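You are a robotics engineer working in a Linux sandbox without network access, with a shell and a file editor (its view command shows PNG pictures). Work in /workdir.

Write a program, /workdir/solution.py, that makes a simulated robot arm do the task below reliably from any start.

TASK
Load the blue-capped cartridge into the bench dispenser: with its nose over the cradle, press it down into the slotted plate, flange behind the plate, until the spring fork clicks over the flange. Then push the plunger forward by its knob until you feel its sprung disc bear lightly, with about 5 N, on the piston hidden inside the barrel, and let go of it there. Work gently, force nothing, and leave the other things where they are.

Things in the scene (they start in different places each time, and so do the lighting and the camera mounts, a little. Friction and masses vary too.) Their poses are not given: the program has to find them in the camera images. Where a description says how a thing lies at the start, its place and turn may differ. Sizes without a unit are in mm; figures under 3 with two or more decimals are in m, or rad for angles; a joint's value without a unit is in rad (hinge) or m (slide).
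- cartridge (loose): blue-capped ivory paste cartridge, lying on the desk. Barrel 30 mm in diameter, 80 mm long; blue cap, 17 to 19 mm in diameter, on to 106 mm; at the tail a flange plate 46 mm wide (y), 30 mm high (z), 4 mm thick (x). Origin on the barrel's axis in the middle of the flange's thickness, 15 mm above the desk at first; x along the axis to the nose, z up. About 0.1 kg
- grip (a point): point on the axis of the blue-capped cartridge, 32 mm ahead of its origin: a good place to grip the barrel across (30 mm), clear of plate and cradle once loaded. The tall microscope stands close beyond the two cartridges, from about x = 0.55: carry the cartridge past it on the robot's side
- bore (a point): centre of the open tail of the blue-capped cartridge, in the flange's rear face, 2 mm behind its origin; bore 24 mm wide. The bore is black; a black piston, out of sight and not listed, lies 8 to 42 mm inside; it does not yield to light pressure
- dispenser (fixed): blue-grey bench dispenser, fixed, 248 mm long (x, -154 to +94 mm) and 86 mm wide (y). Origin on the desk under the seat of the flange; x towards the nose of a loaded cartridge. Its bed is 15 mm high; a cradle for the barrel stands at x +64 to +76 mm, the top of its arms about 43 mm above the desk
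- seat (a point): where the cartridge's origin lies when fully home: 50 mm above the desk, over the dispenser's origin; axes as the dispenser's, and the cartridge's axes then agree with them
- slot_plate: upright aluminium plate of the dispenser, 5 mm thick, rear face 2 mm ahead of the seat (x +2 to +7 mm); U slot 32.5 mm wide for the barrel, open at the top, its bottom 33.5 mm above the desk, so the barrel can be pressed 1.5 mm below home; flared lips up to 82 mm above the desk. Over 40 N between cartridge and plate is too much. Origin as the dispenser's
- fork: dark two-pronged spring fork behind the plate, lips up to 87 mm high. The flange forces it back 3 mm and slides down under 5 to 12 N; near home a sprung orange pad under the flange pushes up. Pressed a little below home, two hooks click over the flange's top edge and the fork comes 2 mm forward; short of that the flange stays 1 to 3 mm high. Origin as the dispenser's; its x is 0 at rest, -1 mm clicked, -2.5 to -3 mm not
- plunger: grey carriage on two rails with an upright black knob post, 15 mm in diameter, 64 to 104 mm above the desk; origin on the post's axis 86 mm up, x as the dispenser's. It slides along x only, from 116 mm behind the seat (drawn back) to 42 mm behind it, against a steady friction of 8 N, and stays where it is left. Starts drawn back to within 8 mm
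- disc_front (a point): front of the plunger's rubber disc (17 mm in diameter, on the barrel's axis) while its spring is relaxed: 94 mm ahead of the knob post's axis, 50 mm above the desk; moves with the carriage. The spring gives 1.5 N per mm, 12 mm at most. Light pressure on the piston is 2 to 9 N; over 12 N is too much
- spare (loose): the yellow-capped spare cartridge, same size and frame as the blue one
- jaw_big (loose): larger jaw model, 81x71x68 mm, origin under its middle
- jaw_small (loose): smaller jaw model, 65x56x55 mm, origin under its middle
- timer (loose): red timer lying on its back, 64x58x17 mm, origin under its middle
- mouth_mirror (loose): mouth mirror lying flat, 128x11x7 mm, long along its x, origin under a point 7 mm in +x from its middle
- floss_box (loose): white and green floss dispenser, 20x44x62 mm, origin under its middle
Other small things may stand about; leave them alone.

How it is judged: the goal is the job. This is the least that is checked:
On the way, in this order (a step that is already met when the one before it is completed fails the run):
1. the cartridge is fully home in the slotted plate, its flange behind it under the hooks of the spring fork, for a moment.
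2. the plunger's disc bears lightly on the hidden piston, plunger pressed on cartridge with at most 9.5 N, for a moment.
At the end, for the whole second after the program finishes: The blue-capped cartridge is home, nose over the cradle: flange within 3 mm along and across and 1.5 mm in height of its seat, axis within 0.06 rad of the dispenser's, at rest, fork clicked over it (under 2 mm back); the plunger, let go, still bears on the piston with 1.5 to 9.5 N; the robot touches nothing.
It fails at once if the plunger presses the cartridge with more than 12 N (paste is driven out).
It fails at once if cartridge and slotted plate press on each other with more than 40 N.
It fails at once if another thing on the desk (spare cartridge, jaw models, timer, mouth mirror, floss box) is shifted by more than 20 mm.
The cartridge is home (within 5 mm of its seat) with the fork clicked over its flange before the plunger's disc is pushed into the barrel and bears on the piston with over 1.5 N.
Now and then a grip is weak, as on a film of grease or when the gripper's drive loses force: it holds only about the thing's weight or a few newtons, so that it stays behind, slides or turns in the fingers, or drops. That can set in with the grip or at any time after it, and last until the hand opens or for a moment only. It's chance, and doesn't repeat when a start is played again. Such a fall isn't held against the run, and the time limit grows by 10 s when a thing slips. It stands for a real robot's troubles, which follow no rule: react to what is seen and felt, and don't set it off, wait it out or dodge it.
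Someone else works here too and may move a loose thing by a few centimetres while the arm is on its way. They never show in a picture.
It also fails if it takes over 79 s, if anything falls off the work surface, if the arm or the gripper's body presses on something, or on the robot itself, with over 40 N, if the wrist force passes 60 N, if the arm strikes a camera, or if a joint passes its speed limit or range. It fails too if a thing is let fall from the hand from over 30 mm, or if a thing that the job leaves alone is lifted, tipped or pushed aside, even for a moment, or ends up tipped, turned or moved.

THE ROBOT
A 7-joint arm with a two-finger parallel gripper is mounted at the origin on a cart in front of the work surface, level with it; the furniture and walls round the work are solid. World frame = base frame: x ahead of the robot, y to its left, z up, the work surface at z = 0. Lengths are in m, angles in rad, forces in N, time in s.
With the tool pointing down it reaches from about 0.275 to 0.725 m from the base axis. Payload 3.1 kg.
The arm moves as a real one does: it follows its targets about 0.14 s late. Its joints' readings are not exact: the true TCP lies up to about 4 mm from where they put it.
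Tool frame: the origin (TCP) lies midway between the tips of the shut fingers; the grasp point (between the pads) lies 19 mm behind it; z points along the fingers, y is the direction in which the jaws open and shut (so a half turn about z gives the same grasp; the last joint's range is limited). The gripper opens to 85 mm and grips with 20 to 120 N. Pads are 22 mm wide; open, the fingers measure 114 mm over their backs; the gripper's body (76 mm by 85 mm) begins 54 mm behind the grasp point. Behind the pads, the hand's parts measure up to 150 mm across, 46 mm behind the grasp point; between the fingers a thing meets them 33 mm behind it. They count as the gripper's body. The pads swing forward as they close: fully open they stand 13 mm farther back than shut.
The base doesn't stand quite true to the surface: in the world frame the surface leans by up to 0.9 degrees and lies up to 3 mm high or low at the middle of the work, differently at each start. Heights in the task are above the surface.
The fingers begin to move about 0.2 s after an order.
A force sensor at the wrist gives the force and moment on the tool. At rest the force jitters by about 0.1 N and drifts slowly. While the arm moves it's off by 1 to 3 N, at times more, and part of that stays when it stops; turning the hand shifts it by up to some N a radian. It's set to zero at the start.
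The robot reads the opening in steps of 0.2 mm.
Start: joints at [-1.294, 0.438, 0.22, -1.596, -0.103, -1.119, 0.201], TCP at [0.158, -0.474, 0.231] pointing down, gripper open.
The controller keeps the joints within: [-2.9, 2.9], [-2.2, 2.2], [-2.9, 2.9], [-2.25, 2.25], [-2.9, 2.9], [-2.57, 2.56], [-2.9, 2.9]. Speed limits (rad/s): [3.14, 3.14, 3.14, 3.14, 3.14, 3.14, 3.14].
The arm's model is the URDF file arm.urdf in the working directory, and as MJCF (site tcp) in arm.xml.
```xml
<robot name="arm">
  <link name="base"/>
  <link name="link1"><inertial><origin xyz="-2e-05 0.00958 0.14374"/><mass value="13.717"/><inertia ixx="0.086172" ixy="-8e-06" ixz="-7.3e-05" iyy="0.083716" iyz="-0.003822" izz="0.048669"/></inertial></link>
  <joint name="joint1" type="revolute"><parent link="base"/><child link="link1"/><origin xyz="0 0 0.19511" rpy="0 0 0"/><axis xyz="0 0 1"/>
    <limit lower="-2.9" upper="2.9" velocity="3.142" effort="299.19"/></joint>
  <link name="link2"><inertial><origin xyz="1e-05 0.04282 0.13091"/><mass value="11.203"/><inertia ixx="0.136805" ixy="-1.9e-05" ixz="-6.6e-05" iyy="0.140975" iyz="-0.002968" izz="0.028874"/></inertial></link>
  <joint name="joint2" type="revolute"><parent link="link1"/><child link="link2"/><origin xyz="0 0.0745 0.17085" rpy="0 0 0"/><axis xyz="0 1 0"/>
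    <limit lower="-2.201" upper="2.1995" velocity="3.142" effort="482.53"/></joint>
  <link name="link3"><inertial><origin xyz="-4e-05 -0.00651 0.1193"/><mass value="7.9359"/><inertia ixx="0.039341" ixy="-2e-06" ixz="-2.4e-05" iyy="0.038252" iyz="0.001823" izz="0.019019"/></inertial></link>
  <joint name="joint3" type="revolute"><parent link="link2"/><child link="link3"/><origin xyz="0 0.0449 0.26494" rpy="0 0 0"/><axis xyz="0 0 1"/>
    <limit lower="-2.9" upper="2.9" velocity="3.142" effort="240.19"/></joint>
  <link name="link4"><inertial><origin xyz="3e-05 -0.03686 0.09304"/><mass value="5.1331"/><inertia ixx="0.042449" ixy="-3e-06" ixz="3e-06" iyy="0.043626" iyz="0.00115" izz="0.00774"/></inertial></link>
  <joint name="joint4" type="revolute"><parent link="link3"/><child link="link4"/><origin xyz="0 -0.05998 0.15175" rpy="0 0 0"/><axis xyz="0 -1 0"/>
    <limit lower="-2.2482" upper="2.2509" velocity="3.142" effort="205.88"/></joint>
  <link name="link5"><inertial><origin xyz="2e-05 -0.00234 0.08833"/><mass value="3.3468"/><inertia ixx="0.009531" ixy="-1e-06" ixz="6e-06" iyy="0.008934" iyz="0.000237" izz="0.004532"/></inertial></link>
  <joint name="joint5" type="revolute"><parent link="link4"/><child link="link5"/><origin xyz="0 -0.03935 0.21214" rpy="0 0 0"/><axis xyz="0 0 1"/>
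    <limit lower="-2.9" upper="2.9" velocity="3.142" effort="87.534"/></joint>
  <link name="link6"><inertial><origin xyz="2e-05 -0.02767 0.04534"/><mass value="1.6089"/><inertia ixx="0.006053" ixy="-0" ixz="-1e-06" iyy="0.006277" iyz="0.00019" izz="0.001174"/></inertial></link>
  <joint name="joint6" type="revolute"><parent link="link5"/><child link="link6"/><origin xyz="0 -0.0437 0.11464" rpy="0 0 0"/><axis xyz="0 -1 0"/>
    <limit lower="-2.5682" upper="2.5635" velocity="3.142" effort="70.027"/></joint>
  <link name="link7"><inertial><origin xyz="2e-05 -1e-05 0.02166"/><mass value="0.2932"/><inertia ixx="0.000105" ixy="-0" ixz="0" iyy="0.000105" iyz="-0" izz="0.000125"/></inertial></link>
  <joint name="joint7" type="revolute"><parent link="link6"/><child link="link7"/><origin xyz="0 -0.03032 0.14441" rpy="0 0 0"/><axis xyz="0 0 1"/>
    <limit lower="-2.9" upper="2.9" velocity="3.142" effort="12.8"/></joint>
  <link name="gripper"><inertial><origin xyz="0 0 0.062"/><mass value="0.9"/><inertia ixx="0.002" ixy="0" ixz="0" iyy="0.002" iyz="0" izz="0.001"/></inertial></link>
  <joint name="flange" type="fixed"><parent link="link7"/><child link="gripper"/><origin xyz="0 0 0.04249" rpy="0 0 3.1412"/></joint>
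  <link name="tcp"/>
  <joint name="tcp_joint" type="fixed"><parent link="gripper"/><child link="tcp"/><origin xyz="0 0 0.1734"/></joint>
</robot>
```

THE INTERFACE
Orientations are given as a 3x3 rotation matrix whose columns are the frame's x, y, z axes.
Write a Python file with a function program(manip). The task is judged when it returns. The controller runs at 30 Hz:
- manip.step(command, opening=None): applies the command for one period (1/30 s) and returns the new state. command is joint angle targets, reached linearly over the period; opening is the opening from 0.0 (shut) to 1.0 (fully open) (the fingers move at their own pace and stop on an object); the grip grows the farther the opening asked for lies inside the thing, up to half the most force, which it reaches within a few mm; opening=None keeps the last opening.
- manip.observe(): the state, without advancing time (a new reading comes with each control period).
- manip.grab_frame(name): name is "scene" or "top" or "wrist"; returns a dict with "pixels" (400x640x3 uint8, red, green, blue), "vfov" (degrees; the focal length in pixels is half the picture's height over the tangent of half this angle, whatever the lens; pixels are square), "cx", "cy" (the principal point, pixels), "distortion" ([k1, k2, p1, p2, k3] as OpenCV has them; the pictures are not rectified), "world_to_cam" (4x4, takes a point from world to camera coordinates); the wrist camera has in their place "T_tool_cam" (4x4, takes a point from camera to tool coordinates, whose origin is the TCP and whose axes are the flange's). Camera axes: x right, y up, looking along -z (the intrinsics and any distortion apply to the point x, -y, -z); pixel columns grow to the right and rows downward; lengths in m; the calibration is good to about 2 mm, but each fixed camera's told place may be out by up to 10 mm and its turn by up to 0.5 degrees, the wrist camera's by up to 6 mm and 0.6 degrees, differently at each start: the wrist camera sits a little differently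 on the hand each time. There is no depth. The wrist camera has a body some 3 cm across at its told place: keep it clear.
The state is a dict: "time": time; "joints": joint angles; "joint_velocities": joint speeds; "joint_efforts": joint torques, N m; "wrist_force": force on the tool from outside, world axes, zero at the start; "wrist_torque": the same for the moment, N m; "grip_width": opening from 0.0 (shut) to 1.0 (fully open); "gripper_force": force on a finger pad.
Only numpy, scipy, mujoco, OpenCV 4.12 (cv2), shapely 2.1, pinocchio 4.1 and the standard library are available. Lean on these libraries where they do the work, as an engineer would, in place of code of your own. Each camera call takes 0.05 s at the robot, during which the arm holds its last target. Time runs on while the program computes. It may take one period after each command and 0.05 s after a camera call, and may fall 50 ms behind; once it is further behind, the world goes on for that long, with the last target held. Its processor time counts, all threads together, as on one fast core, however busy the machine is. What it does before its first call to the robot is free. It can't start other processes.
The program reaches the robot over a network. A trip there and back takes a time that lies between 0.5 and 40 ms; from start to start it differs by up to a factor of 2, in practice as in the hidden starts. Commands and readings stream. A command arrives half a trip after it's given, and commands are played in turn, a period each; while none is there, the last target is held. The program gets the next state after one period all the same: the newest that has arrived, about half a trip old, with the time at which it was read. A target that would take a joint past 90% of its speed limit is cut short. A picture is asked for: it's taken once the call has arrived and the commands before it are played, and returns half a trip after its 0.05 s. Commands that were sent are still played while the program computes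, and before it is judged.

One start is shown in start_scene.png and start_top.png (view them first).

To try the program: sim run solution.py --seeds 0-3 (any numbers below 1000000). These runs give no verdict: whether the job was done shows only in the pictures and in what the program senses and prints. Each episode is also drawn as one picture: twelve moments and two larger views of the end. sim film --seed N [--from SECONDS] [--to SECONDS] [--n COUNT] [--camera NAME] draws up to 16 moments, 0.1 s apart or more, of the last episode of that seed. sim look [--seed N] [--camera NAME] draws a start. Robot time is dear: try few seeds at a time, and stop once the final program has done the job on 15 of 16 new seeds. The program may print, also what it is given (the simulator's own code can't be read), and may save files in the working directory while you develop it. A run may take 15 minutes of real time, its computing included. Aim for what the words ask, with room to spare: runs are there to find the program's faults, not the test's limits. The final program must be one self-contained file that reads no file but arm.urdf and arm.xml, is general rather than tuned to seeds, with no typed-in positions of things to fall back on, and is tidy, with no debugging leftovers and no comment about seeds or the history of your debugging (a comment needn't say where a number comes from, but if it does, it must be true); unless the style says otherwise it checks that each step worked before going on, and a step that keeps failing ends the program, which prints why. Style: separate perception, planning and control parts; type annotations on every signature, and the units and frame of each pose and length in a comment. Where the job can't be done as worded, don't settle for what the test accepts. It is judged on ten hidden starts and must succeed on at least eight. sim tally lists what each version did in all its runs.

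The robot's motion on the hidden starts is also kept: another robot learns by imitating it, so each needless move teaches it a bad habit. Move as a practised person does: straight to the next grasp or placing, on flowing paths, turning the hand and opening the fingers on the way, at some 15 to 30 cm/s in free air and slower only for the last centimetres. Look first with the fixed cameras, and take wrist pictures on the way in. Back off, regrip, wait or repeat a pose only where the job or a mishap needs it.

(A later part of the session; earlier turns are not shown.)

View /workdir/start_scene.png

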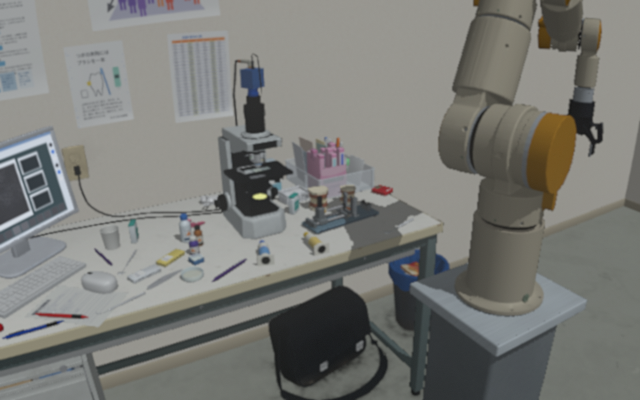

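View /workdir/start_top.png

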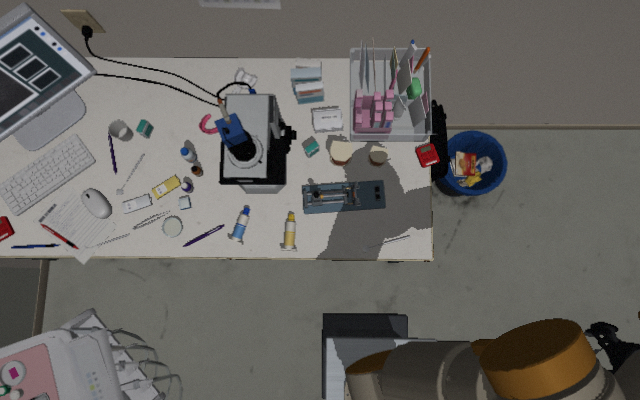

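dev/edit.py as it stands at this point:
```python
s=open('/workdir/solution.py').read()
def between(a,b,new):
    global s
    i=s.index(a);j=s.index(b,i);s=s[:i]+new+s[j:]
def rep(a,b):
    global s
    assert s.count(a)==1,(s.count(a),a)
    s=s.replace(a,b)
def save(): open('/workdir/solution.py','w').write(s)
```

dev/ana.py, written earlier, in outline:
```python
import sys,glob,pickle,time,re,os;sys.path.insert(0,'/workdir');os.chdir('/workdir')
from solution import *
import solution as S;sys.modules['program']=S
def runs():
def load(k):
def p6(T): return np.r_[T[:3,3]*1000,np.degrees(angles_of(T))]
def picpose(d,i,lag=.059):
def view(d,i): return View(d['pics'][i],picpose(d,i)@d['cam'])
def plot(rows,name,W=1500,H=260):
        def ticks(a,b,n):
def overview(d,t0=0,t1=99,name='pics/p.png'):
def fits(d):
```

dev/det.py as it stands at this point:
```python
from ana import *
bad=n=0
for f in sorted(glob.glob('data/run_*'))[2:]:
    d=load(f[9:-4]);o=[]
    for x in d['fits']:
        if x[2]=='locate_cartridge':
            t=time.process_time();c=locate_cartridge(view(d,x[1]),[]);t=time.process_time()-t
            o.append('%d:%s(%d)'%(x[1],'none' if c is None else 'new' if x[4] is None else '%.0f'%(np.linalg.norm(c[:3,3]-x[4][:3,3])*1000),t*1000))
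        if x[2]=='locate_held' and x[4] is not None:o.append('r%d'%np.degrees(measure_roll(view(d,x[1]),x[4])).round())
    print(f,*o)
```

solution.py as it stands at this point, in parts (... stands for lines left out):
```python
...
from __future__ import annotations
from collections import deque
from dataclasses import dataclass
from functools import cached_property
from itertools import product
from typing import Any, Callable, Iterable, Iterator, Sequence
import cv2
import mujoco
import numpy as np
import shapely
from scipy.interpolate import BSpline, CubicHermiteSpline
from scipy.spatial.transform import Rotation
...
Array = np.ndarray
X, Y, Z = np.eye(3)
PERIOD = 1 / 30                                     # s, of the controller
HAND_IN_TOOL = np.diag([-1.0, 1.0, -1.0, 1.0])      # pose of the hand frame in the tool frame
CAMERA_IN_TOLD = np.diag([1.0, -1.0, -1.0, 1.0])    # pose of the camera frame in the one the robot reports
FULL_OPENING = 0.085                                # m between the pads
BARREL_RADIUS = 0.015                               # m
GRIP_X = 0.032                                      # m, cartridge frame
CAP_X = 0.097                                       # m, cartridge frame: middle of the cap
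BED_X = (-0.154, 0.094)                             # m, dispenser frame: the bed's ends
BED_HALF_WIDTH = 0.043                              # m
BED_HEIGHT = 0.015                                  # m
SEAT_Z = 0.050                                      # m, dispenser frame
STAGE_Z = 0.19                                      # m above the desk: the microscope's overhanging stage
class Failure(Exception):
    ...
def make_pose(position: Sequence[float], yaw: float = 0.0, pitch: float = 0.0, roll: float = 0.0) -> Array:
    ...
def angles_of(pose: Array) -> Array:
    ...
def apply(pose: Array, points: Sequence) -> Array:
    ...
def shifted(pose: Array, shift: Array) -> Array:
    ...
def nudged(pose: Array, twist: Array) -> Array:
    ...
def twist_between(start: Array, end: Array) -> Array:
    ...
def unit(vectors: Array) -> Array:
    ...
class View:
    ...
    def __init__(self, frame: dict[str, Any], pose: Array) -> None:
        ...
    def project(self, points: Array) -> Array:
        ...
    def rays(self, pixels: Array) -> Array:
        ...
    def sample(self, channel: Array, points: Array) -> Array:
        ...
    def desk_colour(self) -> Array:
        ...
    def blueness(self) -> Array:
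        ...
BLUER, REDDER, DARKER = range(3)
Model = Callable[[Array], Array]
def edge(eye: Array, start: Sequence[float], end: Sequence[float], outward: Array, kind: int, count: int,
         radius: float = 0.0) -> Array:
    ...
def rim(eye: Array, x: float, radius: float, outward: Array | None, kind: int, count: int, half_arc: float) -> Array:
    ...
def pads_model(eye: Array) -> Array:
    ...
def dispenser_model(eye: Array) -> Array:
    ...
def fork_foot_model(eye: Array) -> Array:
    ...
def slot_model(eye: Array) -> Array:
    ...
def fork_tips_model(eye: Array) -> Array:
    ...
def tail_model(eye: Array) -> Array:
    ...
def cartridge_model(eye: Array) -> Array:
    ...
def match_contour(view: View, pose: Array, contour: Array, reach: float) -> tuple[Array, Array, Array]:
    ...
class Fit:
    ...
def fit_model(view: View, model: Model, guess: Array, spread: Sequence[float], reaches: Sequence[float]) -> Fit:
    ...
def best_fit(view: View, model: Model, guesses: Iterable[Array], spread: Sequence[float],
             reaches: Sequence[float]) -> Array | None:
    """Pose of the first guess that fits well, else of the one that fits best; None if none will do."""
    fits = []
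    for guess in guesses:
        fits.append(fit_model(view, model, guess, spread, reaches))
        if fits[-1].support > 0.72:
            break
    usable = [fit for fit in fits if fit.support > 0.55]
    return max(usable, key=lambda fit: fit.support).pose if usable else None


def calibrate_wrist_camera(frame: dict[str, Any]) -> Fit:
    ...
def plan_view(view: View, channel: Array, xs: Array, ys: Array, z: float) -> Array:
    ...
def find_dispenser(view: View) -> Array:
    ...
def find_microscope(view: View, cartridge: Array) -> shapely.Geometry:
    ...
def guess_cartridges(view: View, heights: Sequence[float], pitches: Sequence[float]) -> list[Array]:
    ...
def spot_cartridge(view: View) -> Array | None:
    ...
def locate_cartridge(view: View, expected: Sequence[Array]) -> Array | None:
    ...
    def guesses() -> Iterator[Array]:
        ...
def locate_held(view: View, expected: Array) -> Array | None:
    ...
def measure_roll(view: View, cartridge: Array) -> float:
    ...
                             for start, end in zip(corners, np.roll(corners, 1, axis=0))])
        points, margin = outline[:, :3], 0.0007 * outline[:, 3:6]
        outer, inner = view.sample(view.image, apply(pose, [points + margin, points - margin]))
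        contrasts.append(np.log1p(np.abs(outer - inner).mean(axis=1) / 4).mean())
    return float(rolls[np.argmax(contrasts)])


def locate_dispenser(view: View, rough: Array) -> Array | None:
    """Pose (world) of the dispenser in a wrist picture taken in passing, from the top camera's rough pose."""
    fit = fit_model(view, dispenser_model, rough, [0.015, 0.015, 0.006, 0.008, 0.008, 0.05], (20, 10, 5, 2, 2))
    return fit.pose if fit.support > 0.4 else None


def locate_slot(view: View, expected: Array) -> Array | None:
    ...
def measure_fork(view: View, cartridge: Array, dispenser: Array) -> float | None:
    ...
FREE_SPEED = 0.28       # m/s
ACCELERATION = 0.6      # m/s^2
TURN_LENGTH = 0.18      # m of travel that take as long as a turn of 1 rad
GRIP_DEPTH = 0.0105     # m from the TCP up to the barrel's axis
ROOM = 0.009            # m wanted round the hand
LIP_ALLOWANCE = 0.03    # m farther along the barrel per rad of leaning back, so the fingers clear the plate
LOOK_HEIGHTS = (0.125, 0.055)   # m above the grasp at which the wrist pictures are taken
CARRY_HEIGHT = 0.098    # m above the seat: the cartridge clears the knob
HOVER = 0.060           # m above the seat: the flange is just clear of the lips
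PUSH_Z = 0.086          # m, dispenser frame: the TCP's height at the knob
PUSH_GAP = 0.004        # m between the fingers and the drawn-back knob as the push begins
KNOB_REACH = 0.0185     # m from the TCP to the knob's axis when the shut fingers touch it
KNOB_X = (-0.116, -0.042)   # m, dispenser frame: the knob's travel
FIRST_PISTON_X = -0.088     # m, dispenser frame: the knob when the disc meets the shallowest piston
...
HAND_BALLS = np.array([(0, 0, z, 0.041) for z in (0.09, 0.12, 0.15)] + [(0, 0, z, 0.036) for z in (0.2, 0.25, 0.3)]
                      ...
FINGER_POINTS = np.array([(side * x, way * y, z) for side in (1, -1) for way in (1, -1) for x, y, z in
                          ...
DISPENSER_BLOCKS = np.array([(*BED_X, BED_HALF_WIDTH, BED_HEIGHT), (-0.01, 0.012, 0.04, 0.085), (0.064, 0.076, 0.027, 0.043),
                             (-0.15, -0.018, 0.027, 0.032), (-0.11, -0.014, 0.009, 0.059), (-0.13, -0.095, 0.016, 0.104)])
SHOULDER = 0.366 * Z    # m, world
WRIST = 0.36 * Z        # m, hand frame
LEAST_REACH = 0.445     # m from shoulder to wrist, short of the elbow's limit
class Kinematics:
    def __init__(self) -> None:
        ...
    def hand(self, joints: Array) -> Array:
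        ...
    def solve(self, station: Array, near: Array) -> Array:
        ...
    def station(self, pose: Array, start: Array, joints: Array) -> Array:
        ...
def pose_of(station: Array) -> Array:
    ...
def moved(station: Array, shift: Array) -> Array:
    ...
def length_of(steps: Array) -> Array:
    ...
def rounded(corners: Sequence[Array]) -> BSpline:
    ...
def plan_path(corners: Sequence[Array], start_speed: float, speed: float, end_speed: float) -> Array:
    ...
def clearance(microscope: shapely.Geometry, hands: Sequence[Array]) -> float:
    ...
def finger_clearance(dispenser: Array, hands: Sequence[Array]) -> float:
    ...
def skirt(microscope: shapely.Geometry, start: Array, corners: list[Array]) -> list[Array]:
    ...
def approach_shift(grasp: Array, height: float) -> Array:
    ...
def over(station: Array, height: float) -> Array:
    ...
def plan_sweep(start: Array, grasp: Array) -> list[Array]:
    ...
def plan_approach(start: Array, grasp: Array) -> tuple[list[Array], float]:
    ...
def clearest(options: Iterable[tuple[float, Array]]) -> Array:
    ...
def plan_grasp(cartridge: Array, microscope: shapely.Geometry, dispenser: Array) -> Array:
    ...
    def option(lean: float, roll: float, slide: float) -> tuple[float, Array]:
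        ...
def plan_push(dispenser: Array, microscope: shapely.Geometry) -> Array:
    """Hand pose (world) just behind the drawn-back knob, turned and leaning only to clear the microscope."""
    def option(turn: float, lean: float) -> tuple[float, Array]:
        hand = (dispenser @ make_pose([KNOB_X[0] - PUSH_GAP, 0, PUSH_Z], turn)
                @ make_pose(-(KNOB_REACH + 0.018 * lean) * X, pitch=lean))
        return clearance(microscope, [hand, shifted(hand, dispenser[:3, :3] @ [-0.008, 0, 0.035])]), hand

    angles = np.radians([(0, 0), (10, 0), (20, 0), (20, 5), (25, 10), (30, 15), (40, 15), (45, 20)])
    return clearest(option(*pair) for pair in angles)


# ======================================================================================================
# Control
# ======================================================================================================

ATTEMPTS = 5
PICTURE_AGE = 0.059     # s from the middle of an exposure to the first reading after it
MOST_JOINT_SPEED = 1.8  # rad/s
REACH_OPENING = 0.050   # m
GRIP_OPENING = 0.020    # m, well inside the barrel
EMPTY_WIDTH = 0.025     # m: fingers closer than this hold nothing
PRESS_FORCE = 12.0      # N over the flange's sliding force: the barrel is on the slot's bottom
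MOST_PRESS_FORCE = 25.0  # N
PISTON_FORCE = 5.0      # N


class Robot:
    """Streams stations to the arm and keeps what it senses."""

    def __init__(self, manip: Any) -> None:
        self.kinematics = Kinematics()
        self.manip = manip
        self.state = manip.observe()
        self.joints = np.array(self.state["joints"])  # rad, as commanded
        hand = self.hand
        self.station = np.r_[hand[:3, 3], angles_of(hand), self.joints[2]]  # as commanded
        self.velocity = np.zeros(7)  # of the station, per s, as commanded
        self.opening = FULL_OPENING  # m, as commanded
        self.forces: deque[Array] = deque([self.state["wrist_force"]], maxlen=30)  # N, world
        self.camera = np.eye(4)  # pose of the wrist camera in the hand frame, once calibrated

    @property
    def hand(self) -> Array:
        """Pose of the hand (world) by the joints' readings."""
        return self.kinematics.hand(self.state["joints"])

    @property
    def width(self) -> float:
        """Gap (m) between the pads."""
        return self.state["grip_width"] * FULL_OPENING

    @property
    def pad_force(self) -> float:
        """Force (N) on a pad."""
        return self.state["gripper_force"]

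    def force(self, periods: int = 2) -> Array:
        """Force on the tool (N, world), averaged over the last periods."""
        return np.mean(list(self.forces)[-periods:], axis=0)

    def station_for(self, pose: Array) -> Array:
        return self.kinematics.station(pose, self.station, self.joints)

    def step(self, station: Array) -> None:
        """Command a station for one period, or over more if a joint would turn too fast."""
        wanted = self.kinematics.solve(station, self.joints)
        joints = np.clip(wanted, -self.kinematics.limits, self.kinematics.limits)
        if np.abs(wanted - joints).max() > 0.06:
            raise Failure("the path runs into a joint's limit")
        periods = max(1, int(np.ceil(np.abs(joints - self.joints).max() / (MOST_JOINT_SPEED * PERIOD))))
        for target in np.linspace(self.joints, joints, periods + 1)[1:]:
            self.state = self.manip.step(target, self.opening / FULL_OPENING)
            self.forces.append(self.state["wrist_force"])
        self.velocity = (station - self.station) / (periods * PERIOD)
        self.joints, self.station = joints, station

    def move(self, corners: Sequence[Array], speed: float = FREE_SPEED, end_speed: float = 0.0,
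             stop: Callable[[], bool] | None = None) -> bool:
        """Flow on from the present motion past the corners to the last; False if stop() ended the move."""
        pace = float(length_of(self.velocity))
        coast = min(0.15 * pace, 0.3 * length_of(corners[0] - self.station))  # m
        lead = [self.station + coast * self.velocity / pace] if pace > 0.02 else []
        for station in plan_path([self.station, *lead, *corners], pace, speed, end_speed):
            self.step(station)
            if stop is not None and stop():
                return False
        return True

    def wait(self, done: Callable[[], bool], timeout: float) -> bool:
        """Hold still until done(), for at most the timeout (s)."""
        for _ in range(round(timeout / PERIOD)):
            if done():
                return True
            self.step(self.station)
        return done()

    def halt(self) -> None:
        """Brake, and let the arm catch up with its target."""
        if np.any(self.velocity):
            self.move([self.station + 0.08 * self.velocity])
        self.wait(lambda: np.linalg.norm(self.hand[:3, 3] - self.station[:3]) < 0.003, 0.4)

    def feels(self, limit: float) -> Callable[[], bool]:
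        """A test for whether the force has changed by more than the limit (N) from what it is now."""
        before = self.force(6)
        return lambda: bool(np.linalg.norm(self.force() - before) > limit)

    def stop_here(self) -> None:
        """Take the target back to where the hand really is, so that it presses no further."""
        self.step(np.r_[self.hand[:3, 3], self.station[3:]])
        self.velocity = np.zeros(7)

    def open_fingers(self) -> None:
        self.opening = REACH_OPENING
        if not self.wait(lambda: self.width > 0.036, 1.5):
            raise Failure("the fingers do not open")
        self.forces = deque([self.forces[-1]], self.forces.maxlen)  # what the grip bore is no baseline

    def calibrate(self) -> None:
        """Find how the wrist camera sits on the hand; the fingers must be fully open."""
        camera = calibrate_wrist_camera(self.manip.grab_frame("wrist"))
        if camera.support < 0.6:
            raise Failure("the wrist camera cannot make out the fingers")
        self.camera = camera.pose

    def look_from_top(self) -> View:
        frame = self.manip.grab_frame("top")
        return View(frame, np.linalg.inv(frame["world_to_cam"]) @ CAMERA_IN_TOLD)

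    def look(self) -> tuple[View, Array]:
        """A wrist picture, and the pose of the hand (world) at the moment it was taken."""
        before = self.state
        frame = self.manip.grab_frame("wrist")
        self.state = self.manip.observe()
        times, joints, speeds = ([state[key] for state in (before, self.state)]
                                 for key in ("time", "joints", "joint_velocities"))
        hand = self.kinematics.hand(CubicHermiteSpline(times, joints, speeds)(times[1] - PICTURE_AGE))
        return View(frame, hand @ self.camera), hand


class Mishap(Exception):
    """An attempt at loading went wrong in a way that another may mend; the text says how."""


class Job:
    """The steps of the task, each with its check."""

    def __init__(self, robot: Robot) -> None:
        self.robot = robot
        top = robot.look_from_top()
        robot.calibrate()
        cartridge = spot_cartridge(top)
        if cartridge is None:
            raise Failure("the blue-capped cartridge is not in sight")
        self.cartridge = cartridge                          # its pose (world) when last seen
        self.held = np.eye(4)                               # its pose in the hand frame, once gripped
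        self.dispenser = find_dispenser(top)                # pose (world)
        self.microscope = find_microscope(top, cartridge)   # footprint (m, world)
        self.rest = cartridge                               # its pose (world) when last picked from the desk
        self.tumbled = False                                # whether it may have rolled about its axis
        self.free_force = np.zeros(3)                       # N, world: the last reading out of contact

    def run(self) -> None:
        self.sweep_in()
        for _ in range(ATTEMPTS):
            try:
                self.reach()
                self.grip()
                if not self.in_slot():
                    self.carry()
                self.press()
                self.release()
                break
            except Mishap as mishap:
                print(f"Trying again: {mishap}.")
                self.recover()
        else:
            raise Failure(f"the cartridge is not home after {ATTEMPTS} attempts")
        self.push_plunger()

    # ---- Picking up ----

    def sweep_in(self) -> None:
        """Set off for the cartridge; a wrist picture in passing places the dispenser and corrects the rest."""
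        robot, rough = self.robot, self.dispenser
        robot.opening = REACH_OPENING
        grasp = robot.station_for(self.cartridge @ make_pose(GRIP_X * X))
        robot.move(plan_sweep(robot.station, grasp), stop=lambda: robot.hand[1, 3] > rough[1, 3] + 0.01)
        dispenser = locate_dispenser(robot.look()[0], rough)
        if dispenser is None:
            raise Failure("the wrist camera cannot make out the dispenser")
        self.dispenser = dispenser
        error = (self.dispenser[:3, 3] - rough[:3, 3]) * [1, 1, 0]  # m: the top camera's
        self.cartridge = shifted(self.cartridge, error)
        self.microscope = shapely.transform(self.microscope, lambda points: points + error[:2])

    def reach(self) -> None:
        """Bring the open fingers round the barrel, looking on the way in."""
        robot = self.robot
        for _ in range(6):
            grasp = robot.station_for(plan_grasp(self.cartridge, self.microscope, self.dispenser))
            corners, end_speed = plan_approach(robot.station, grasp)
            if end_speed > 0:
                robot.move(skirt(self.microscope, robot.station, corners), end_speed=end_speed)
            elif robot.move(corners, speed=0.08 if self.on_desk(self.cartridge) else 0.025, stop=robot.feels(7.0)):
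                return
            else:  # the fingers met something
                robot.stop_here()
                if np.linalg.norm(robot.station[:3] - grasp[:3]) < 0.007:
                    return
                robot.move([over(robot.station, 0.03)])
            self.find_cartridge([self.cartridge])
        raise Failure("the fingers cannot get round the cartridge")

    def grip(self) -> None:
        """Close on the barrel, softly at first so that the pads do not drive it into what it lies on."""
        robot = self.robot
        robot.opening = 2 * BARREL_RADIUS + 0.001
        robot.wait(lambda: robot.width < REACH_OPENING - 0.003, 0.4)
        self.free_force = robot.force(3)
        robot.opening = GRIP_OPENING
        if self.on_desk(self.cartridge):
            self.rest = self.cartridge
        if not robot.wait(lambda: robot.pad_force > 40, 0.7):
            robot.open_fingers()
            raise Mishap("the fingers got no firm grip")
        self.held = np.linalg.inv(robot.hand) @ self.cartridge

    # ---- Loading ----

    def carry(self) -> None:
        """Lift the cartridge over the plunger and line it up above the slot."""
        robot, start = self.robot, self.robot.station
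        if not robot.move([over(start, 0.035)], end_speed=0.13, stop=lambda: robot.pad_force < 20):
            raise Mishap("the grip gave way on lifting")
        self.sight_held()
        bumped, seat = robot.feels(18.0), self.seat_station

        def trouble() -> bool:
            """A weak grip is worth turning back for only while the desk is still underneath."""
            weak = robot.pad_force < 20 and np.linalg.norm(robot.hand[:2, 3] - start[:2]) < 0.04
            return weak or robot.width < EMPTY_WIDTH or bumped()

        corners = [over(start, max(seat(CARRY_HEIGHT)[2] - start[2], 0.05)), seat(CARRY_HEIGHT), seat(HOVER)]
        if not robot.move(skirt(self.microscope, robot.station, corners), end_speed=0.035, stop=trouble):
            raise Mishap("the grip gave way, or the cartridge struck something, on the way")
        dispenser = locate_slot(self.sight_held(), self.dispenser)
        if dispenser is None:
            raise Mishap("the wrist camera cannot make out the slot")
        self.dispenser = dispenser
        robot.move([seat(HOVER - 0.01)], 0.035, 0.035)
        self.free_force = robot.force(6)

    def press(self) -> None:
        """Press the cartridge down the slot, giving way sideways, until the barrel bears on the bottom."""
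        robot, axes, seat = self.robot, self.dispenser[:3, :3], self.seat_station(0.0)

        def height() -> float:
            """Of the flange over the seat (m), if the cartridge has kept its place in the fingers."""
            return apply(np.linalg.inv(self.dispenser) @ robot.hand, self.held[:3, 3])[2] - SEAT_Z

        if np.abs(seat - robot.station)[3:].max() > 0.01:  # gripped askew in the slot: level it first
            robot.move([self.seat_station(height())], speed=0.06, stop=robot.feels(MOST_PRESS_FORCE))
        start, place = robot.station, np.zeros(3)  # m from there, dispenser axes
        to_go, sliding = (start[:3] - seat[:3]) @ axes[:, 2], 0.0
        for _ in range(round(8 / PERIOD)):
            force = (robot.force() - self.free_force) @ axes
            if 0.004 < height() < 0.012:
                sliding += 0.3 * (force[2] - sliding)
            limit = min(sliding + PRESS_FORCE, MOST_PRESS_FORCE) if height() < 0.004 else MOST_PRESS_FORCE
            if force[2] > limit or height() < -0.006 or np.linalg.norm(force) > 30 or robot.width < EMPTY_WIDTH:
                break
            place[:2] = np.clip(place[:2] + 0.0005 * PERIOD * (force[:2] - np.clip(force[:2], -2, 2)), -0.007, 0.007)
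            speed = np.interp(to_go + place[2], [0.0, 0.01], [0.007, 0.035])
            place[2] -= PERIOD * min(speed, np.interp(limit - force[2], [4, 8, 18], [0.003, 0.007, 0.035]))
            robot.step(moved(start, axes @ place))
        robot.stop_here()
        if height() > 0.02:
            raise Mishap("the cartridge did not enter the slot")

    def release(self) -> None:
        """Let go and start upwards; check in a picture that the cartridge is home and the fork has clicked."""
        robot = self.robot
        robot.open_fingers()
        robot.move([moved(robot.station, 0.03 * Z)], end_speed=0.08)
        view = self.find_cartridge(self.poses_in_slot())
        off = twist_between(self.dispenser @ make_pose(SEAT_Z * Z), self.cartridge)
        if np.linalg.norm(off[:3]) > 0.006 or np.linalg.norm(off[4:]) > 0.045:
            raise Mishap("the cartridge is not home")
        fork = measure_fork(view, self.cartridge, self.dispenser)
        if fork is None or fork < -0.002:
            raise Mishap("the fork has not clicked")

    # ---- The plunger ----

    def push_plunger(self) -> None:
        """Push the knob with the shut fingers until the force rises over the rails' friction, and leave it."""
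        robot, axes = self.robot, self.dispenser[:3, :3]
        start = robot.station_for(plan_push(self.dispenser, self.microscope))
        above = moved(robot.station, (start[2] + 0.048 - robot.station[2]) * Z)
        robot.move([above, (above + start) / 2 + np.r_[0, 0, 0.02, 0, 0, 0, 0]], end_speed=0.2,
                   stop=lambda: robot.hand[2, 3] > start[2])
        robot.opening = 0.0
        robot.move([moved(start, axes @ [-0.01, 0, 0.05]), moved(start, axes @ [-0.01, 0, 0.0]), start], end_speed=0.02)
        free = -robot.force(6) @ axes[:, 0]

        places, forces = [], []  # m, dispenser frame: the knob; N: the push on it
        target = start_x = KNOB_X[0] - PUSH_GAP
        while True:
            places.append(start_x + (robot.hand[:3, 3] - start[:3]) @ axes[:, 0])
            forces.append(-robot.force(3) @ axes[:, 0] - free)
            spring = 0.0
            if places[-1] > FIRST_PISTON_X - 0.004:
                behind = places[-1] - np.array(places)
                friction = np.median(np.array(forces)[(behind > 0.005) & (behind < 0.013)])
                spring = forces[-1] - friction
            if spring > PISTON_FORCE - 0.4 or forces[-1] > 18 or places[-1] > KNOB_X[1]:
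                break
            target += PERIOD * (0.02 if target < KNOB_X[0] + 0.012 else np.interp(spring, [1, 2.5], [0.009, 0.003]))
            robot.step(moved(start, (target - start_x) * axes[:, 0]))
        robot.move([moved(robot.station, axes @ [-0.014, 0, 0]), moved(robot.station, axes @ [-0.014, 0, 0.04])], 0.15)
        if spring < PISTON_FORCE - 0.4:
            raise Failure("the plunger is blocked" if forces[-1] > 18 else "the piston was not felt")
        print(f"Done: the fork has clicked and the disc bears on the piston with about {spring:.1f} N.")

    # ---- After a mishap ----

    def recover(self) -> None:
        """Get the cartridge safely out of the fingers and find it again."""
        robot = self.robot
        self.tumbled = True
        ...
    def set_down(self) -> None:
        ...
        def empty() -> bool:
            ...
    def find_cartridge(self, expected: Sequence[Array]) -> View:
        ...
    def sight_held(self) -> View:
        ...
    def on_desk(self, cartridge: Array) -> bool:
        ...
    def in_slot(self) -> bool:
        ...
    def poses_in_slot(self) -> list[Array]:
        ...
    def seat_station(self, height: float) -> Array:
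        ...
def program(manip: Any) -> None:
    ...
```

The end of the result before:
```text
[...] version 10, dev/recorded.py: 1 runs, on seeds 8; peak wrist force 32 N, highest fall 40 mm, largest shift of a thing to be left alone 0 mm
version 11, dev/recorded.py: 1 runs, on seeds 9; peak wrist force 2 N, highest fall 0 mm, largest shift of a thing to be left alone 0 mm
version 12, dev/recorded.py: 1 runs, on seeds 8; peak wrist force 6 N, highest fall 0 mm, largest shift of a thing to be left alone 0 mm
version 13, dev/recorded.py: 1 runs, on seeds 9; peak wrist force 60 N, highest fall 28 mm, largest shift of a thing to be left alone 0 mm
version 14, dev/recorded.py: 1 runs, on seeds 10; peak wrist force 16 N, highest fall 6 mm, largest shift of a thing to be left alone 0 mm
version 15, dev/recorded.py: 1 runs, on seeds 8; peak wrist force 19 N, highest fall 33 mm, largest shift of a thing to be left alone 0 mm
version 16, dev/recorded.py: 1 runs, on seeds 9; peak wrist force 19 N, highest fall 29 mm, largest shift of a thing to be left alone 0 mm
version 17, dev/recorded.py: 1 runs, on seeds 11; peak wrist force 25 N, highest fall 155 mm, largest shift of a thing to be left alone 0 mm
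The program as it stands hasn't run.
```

```bash
cd /workdir/dev && cat > e.py <<'EOF'
from edit import *
import edit
rep('''    fit = fit_model(view, dispenser_model, rough, [0.015, 0.015, 0.006, 0.008, 0.008, 0.05], (20, 10, 5, 2, 2))
    return fit.pose if fit.support > 0.4 else None
''','''    guesses = (rough @ make_pose([x, y, 0]) for x, y in [(0, 0), *product((-0.012, 0.012), repeat=2)])
    return best_fit(view, dispenser_model, guesses, [0.015, 0.015, 0.006, 0.008, 0.008, 0.05], (20, 10, 5, 2, 2), 0.4)
''')
rep('''             reaches: Sequence[float]) -> Array | None:
    """Pose of the first guess that fits well, else of the one that fits best; None if none will do."""''',
'''             reaches: Sequence[float], least_support: float = 0.55) -> Array | None:
    """Pose of the first guess that fits well, else of the one that fits best; None if none will do."""''')
rep("fits[-1].support > 0.72","fits[-1].support > 0.68")
rep("fit.support > 0.55]","fit.support > least_support]")
save()
EOF
python3 e.py; cat > t3.py <<'EOF'
from ana import *
import time
rng=np.random.default_rng(0);E=[];TT=[]
for f in sorted(glob.glob('data/run_*'))[2:]:
    d=load(f[9:-4])
    ds=[x for x in d['fits'] if x[2]=='locate_dispenser' and x[4] is not None]
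    x=ds[0];v=view(d,x[1]);T=locate_dispenser(v,x[4])
    for _ in range(25):
        e=rng.normal(0,[.012,.012,.003]);t=time.process_time();o=locate_dispenser(v,T@make_pose(e,rng.normal(0,.012)));TT.append(time.process_time()-t)
        E.append((99 if o is None else np.linalg.norm(o[:3,3]-T[:3,3])*1000,np.abs(e[:2]).max()*1000))
print(len(E),np.array(sorted(E)[-10:]).T,np.percentile(TT,[50,90,100]))
EOF
python3 t3.py; sed -n 296,315p ../solution.py; cat rec.py summ.py
```

```text
350 [[ 0.16  0.16  0.16  0.17  0.18  0.55  1.46 15.26 25.31 99.  ]
 [ 9.82 20.34 20.94  9.38 12.42 21.06 27.52 35.23 35.14 35.61]] [0.02 0.04 0.13]

def calibrate_wrist_camera(frame: dict[str, Any]) -> Fit:
    """The camera's pose in the hand frame, from where it sees the fully open fingers."""
    told = HAND_IN_TOOL @ frame["T_tool_cam"] @ CAMERA_IN_TOLD
    pads = fit_model(View(frame, told), pads_model, np.eye(4), [0.005] * 3 + [0.003, 0.003, 0.005], (22, 12, 6, 3, 2))
    return Fit(np.linalg.inv(pads.pose) @ told, pads.support)


def plan_view(view: View, channel: Array, xs: Array, ys: Array, z: float) -> Array:
    """A channel of the picture on a level grid (m, world); rows go along y and columns along x."""
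    grid_x, grid_y = np.meshgrid(xs, ys)
    return view.sample(channel, np.dstack([grid_x, grid_y, np.full_like(grid_x, z)]))


def find_dispenser(view: View) -> Array:
    """Rough pose of the dispenser (world) in the top camera's picture."""
    cell = 0.006  # m
    xs, ys = np.arange(0.2, 0.9, cell), np.arange(-0.45, 0.6, cell)
    pale_blue = np.clip(view.blueness, -0.05, 0.3) * (view.blueness < 0.55)
    plan = plan_view(view, cv2.blur(pale_blue, (3, 3)), xs, ys, BED_HEIGHT)

# ---- development recorder
import pickle as _pk, time as _tm, traceback as _tb
_prog=program
class _Rec:
    def __init__(s,m): s.m=m;s.log=[];s.pics=[];s.notes=[];s.t=0;s.fault=globals().get('_fault')
    def step(s,q,o=None):
        if s.fault: q,o=s.fault(s,q,o)
        st=s.m.step(q,o);s.log.append((np.array(q),o,st));s.t=st['time'];return st
    def observe(s): return s.m.observe()
    def grab_frame(s,n):
        a=s.m.observe();f=s.m.grab_frame(n);b=s.m.observe();s.pics.append(dict(f,a=a,b=b,name=n));s.t=b['time'];return f
def program(manip):
    r=_Rec(manip);g=globals();r.fits=[]
    def wrap(name):
        f=g[name]
        def w(*a,**k):
            t=_tm.process_time();o=f(*a,**k);r.fits.append((r.t,len(r.pics)-1,name,a[1].__name__ if name=='fit_model' else '',(o.pose,o.support) if isinstance(o,Fit) else o,_tm.process_time()-t));return o
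        g[name]=w
    for n in list(g):
        if n.startswith(('locate_','fit_model','calibrate_','plan_grasp','plan_push','spot_','find_','measure_','recover_')) and callable(g[n]): wrap(n)
    def wrapm(name):
        f=getattr(Job,name)
        def w(*a,**k):
            r.notes.append((r.t,name,None));o=f(*a,**k);r.notes.append((r.t,'/'+name,o if np.isscalar(o) else None));return o
        setattr(Job,name,w)
    for n,v in list(vars(Job).items()):
        if callable(v) and not n.startswith('_') and n not in('run','seat_station','poses_in_slot','on_desk','in_slot','sight_held','sight_dispenser','find_cartridge'): wrapm(n)
    try: _prog(r)
    except Exception: print(_tb.format_exc())
    k=int(_tm.time()*1000)%10**8
    _pk.dump(dict(log=r.log,pics=r.pics,fits=r.fits,notes=r.notes),open(f'/workdir/data/run_{k}.pkl','wb'));print('REC',k)
from ana import *
for seed,k in runs().items():
    d=load(k);N={};t=d['t'];D=d['D'];R=D[:3,:3]
    for a,n,o in d['notes']:N.setdefault(n,[]).append(a)
    print('seed',seed,k,'T %.1f'%t[-1],'lean',[round(np.degrees(angles_of(f[4])[1])) for f in d['fits'] if f[2]=='plan_grasp'][-1:],'push',[np.degrees(twist_between(D,f[4])[4:]).round() for f in d['fits'] if f[2]=='plan_push'],'fork',[None if f[4] is None else round(f[4]*1000,2) for f in d['fits'] if f[2]=='measure_fork'])
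    print('   sup',' '.join('%s%.2f'%(f[3][0],f[4][1]) for f in d['fits'] if f[2]=='fit_model'))
    ds=[f[4] for f in d['fits'] if f[2] in('locate_dispenser','locate_slot') and f[4] is not None]
    if len(ds)>1:print('   disp1->2',p6(np.linalg.inv(ds[0])@ds[-1]),'tilt',p6(D)[4:])
    cs=[f for f in d['fits'] if f[2]=='locate_cartridge' and f[4] is not None];sp=[f[4] for f in d['fits'] if f[2]=='spot_cartridge']
    if cs:print('   cart z',[float(round(apply(np.linalg.inv(D),f[4][:3,3])[2]*1000,1)) for f in cs],'moved',[round(np.linalg.norm(a[:2,3]-b[:2,3])*1000) for a,b in zip(sp[:1]+[f[4] for f in cs],[f[4] for f in cs])],'last',p6(np.linalg.inv(D)@cs[-1][4]))
    print('   held',[p6(np.linalg.inv(picpose(d,f[1]))@f[4])[[0,1,2,4]] for f in d['fits'] if f[2]=='locate_held' and f[4] is not None])
    for a,b in zip(N.get('press',[]),N.get('/press',[])):
        m=(t>=a)&(t<b+.3);F=(d['F'][m]-d['F'][(t<a+.1)&(t>a-.2)].mean(0))@R;print('   press %.1fs'%(b-a),'min',F.min(0),'max',F.max(0),'tcp z',((d['A'][m][:,:3,3]-D[:3,3])@R)[:,2].min().round(4))
    for a,b in zip(N.get('push_plunger',[]),N.get('/push_plunger',[])):
        m=(t>=a)&(t<=b);F=d['F'][m]@R;P=(d['A'][m][:,:3,3]-D[:3,3])@R;i=P[:,0].argmin();j=i+P[i:,0].argmax();f=-(F[:,0]-F[i-3:i+3,0].mean());w=np.arange(len(f));lv=np.median(f[(w>i)&(w<j)&(P[:,0]>P[j,0]-.014)&(P[:,0]<P[j,0]-.006)])
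        print('   push %.1fs friction %.1f peak extra %.1f knob %.1f transit|F| %.1f side'%(b-a,lv,np.convolve(f[i:],np.ones(3)/3,'same').max()-lv,P[j,0]*1000+18.5,np.linalg.norm(F[3:i]-F[i-3:i+3].mean(0),axis=1).max()),np.abs(F[i:j]-F[i-3:i+3].mean(0)).max(0)[1:])
```

```bash
cd /workdir/dev && cat > e.py <<'EOF'
from edit import *
between('''    def push_plunger(self) -> None:''','''    # ---- After a mishap ----''','''    def reach_knob(self) -> None:
        """Arch over fork and knob, shutting the fingers once they are clear of the barrel."""
        robot, axes = self.robot, self.dispenser[:3, :3]
        start = robot.station_for(plan_push(self.dispenser, self.microscope))
        above = moved(robot.station, (start[2] + 0.048 - robot.station[2]) * Z)
        robot.move([above, moved((above + start) / 2, 0.02 * Z)], end_speed=0.2, stop=lambda: robot.hand[2, 3] > start[2])
        robot.opening = 0.0
        corners = [moved(start, axes @ [-0.01, 0, height]) for height in (0.05, 0.0)]
        if not robot.move([*corners, start], end_speed=0.02, stop=robot.feels(18.0)):
            robot.stop_here()
            raise Failure("the fingers struck something on the way to the knob")

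    def push_plunger(self) -> None:
        """Push the knob, giving way sideways, until the force rises over the rails' friction, and leave it."""
        robot, axes, start = self.robot, self.dispenser[:3, :3], self.robot.station
        free, place = robot.force(6), np.zeros(3)  # N, world; m from the start, dispenser axes
        knobs, pushes = [], []  # m, dispenser frame: the knob's x; N: the push on it
        spring, enough = 0.0, PISTON_FORCE - 0.4  # N: the rest comes as the arm catches up
        while spring < enough:
            force = (robot.force(3) - free) @ axes
            knobs.append(KNOB_X[0] - PUSH_GAP + (robot.hand[:3, 3] - start[:3]) @ axes[:, 0])
            pushes.append(-force[0])
            if pushes[-1] > MOST_PUSH_FORCE or knobs[-1] > KNOB_X[1]:
                break
            if knobs[-1] > FIRST_PISTON_X - 0.004:
                behind = knobs[-1] - np.array(knobs)
                spring = pushes[-1] - np.median(np.array(pushes)[(behind > 0.005) & (behind < 0.013)])
            place[0] += PERIOD * (0.02 if place[0] < 0.016 else np.interp(spring, [1, 2.5], [0.009, 0.003]))
            place[1:] = np.clip(place[1:] + 0.4 * give_way(force[1:]), -0.002, 0.002)
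            robot.step(moved(start, axes @ place))
        robot.move([moved(robot.station, axes @ [-0.014, 0, height]) for height in (0.0, 0.04)], 0.15)
        if spring < enough:
            raise Failure("the plunger is blocked" if pushes[-1] > MOST_PUSH_FORCE else "the piston was not felt")
        print(f"Done: the fork has clicked and the disc bears on the piston with about {spring:.0f} N.")

''')
rep('''        self.push_plunger()
''','''        self.reach_knob()
        self.push_plunger()
''')
rep('''place[:2] + 0.0005 * PERIOD * (force[:2] - np.clip(force[:2], -2, 2)), -0.007''','''place[:2] + give_way(force[:2]), -0.007''')
rep('''PISTON_FORCE = 5.0      # N

''','''PISTON_FORCE = 5.0      # N
MOST_PUSH_FORCE = 18.0  # N on the knob, the rails' friction included


def give_way(force: Array) -> Array:
    """Shift (m) in one period that yields to what a force (N) has over 2 N along each of its axes."""
    return 0.0005 * PERIOD * (force - np.clip(force, -2, 2))

''')
save()
EOF
python3 e.py; cd ..; awk 'length>120{print FILENAME": "FNR": "length}' solution.py; python3 dev/fake.py 100 2>&1 | tail -15; python3 dev/summ.py | grep push\  | tail
```

```text
solution.py: 402: 121
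solution.py: 464: 125
solution.py: 465: 122
solution.py: 548: 122
solution.py: 560: 123
solution.py: 581: 122
solution.py: 647: 125
solution.py: 958: 122
gap 2 at 5.533333333333333 [561.72 226.23 -10.57] [ 568.08  -18.55 -100.32]
Counter({'Done: the fork has clicked and the disc ': 100})
mic knob-carry knob-fingers fork-fingers qd q7 q4 q6 q5range q3 T
[[ 2.33 22.57 11.1   6.03  0.65  1.33  1.78 -0.8   0.17  0.22 17.71  0.85]
 [ 8.71 24.11 11.93  7.12  0.67  1.63  1.8  -0.77  0.18  0.22 17.87  1.01]
 [22.86 28.39 12.23  7.12  0.95  2.22  1.86 -0.65  0.2   0.22 18.41  1.17]
 [60.66 51.18 13.37  9.2   1.36  2.73  1.95 -0.49  0.59  0.39 19.14  4.69]
 [86.06 69.21 13.86 14.61  1.54  2.82  1.99 -0.43  0.72  0.71 19.44 21.87]]
seed 11 19475018 T 37.3 lean [-1] push [array([-0., 20.])] fork [-1.27]
   push 7.2s friction 8.2 peak extra 4.9 knob -72.6 transit|F| 3.0 side [3.67 9.8 ]
```

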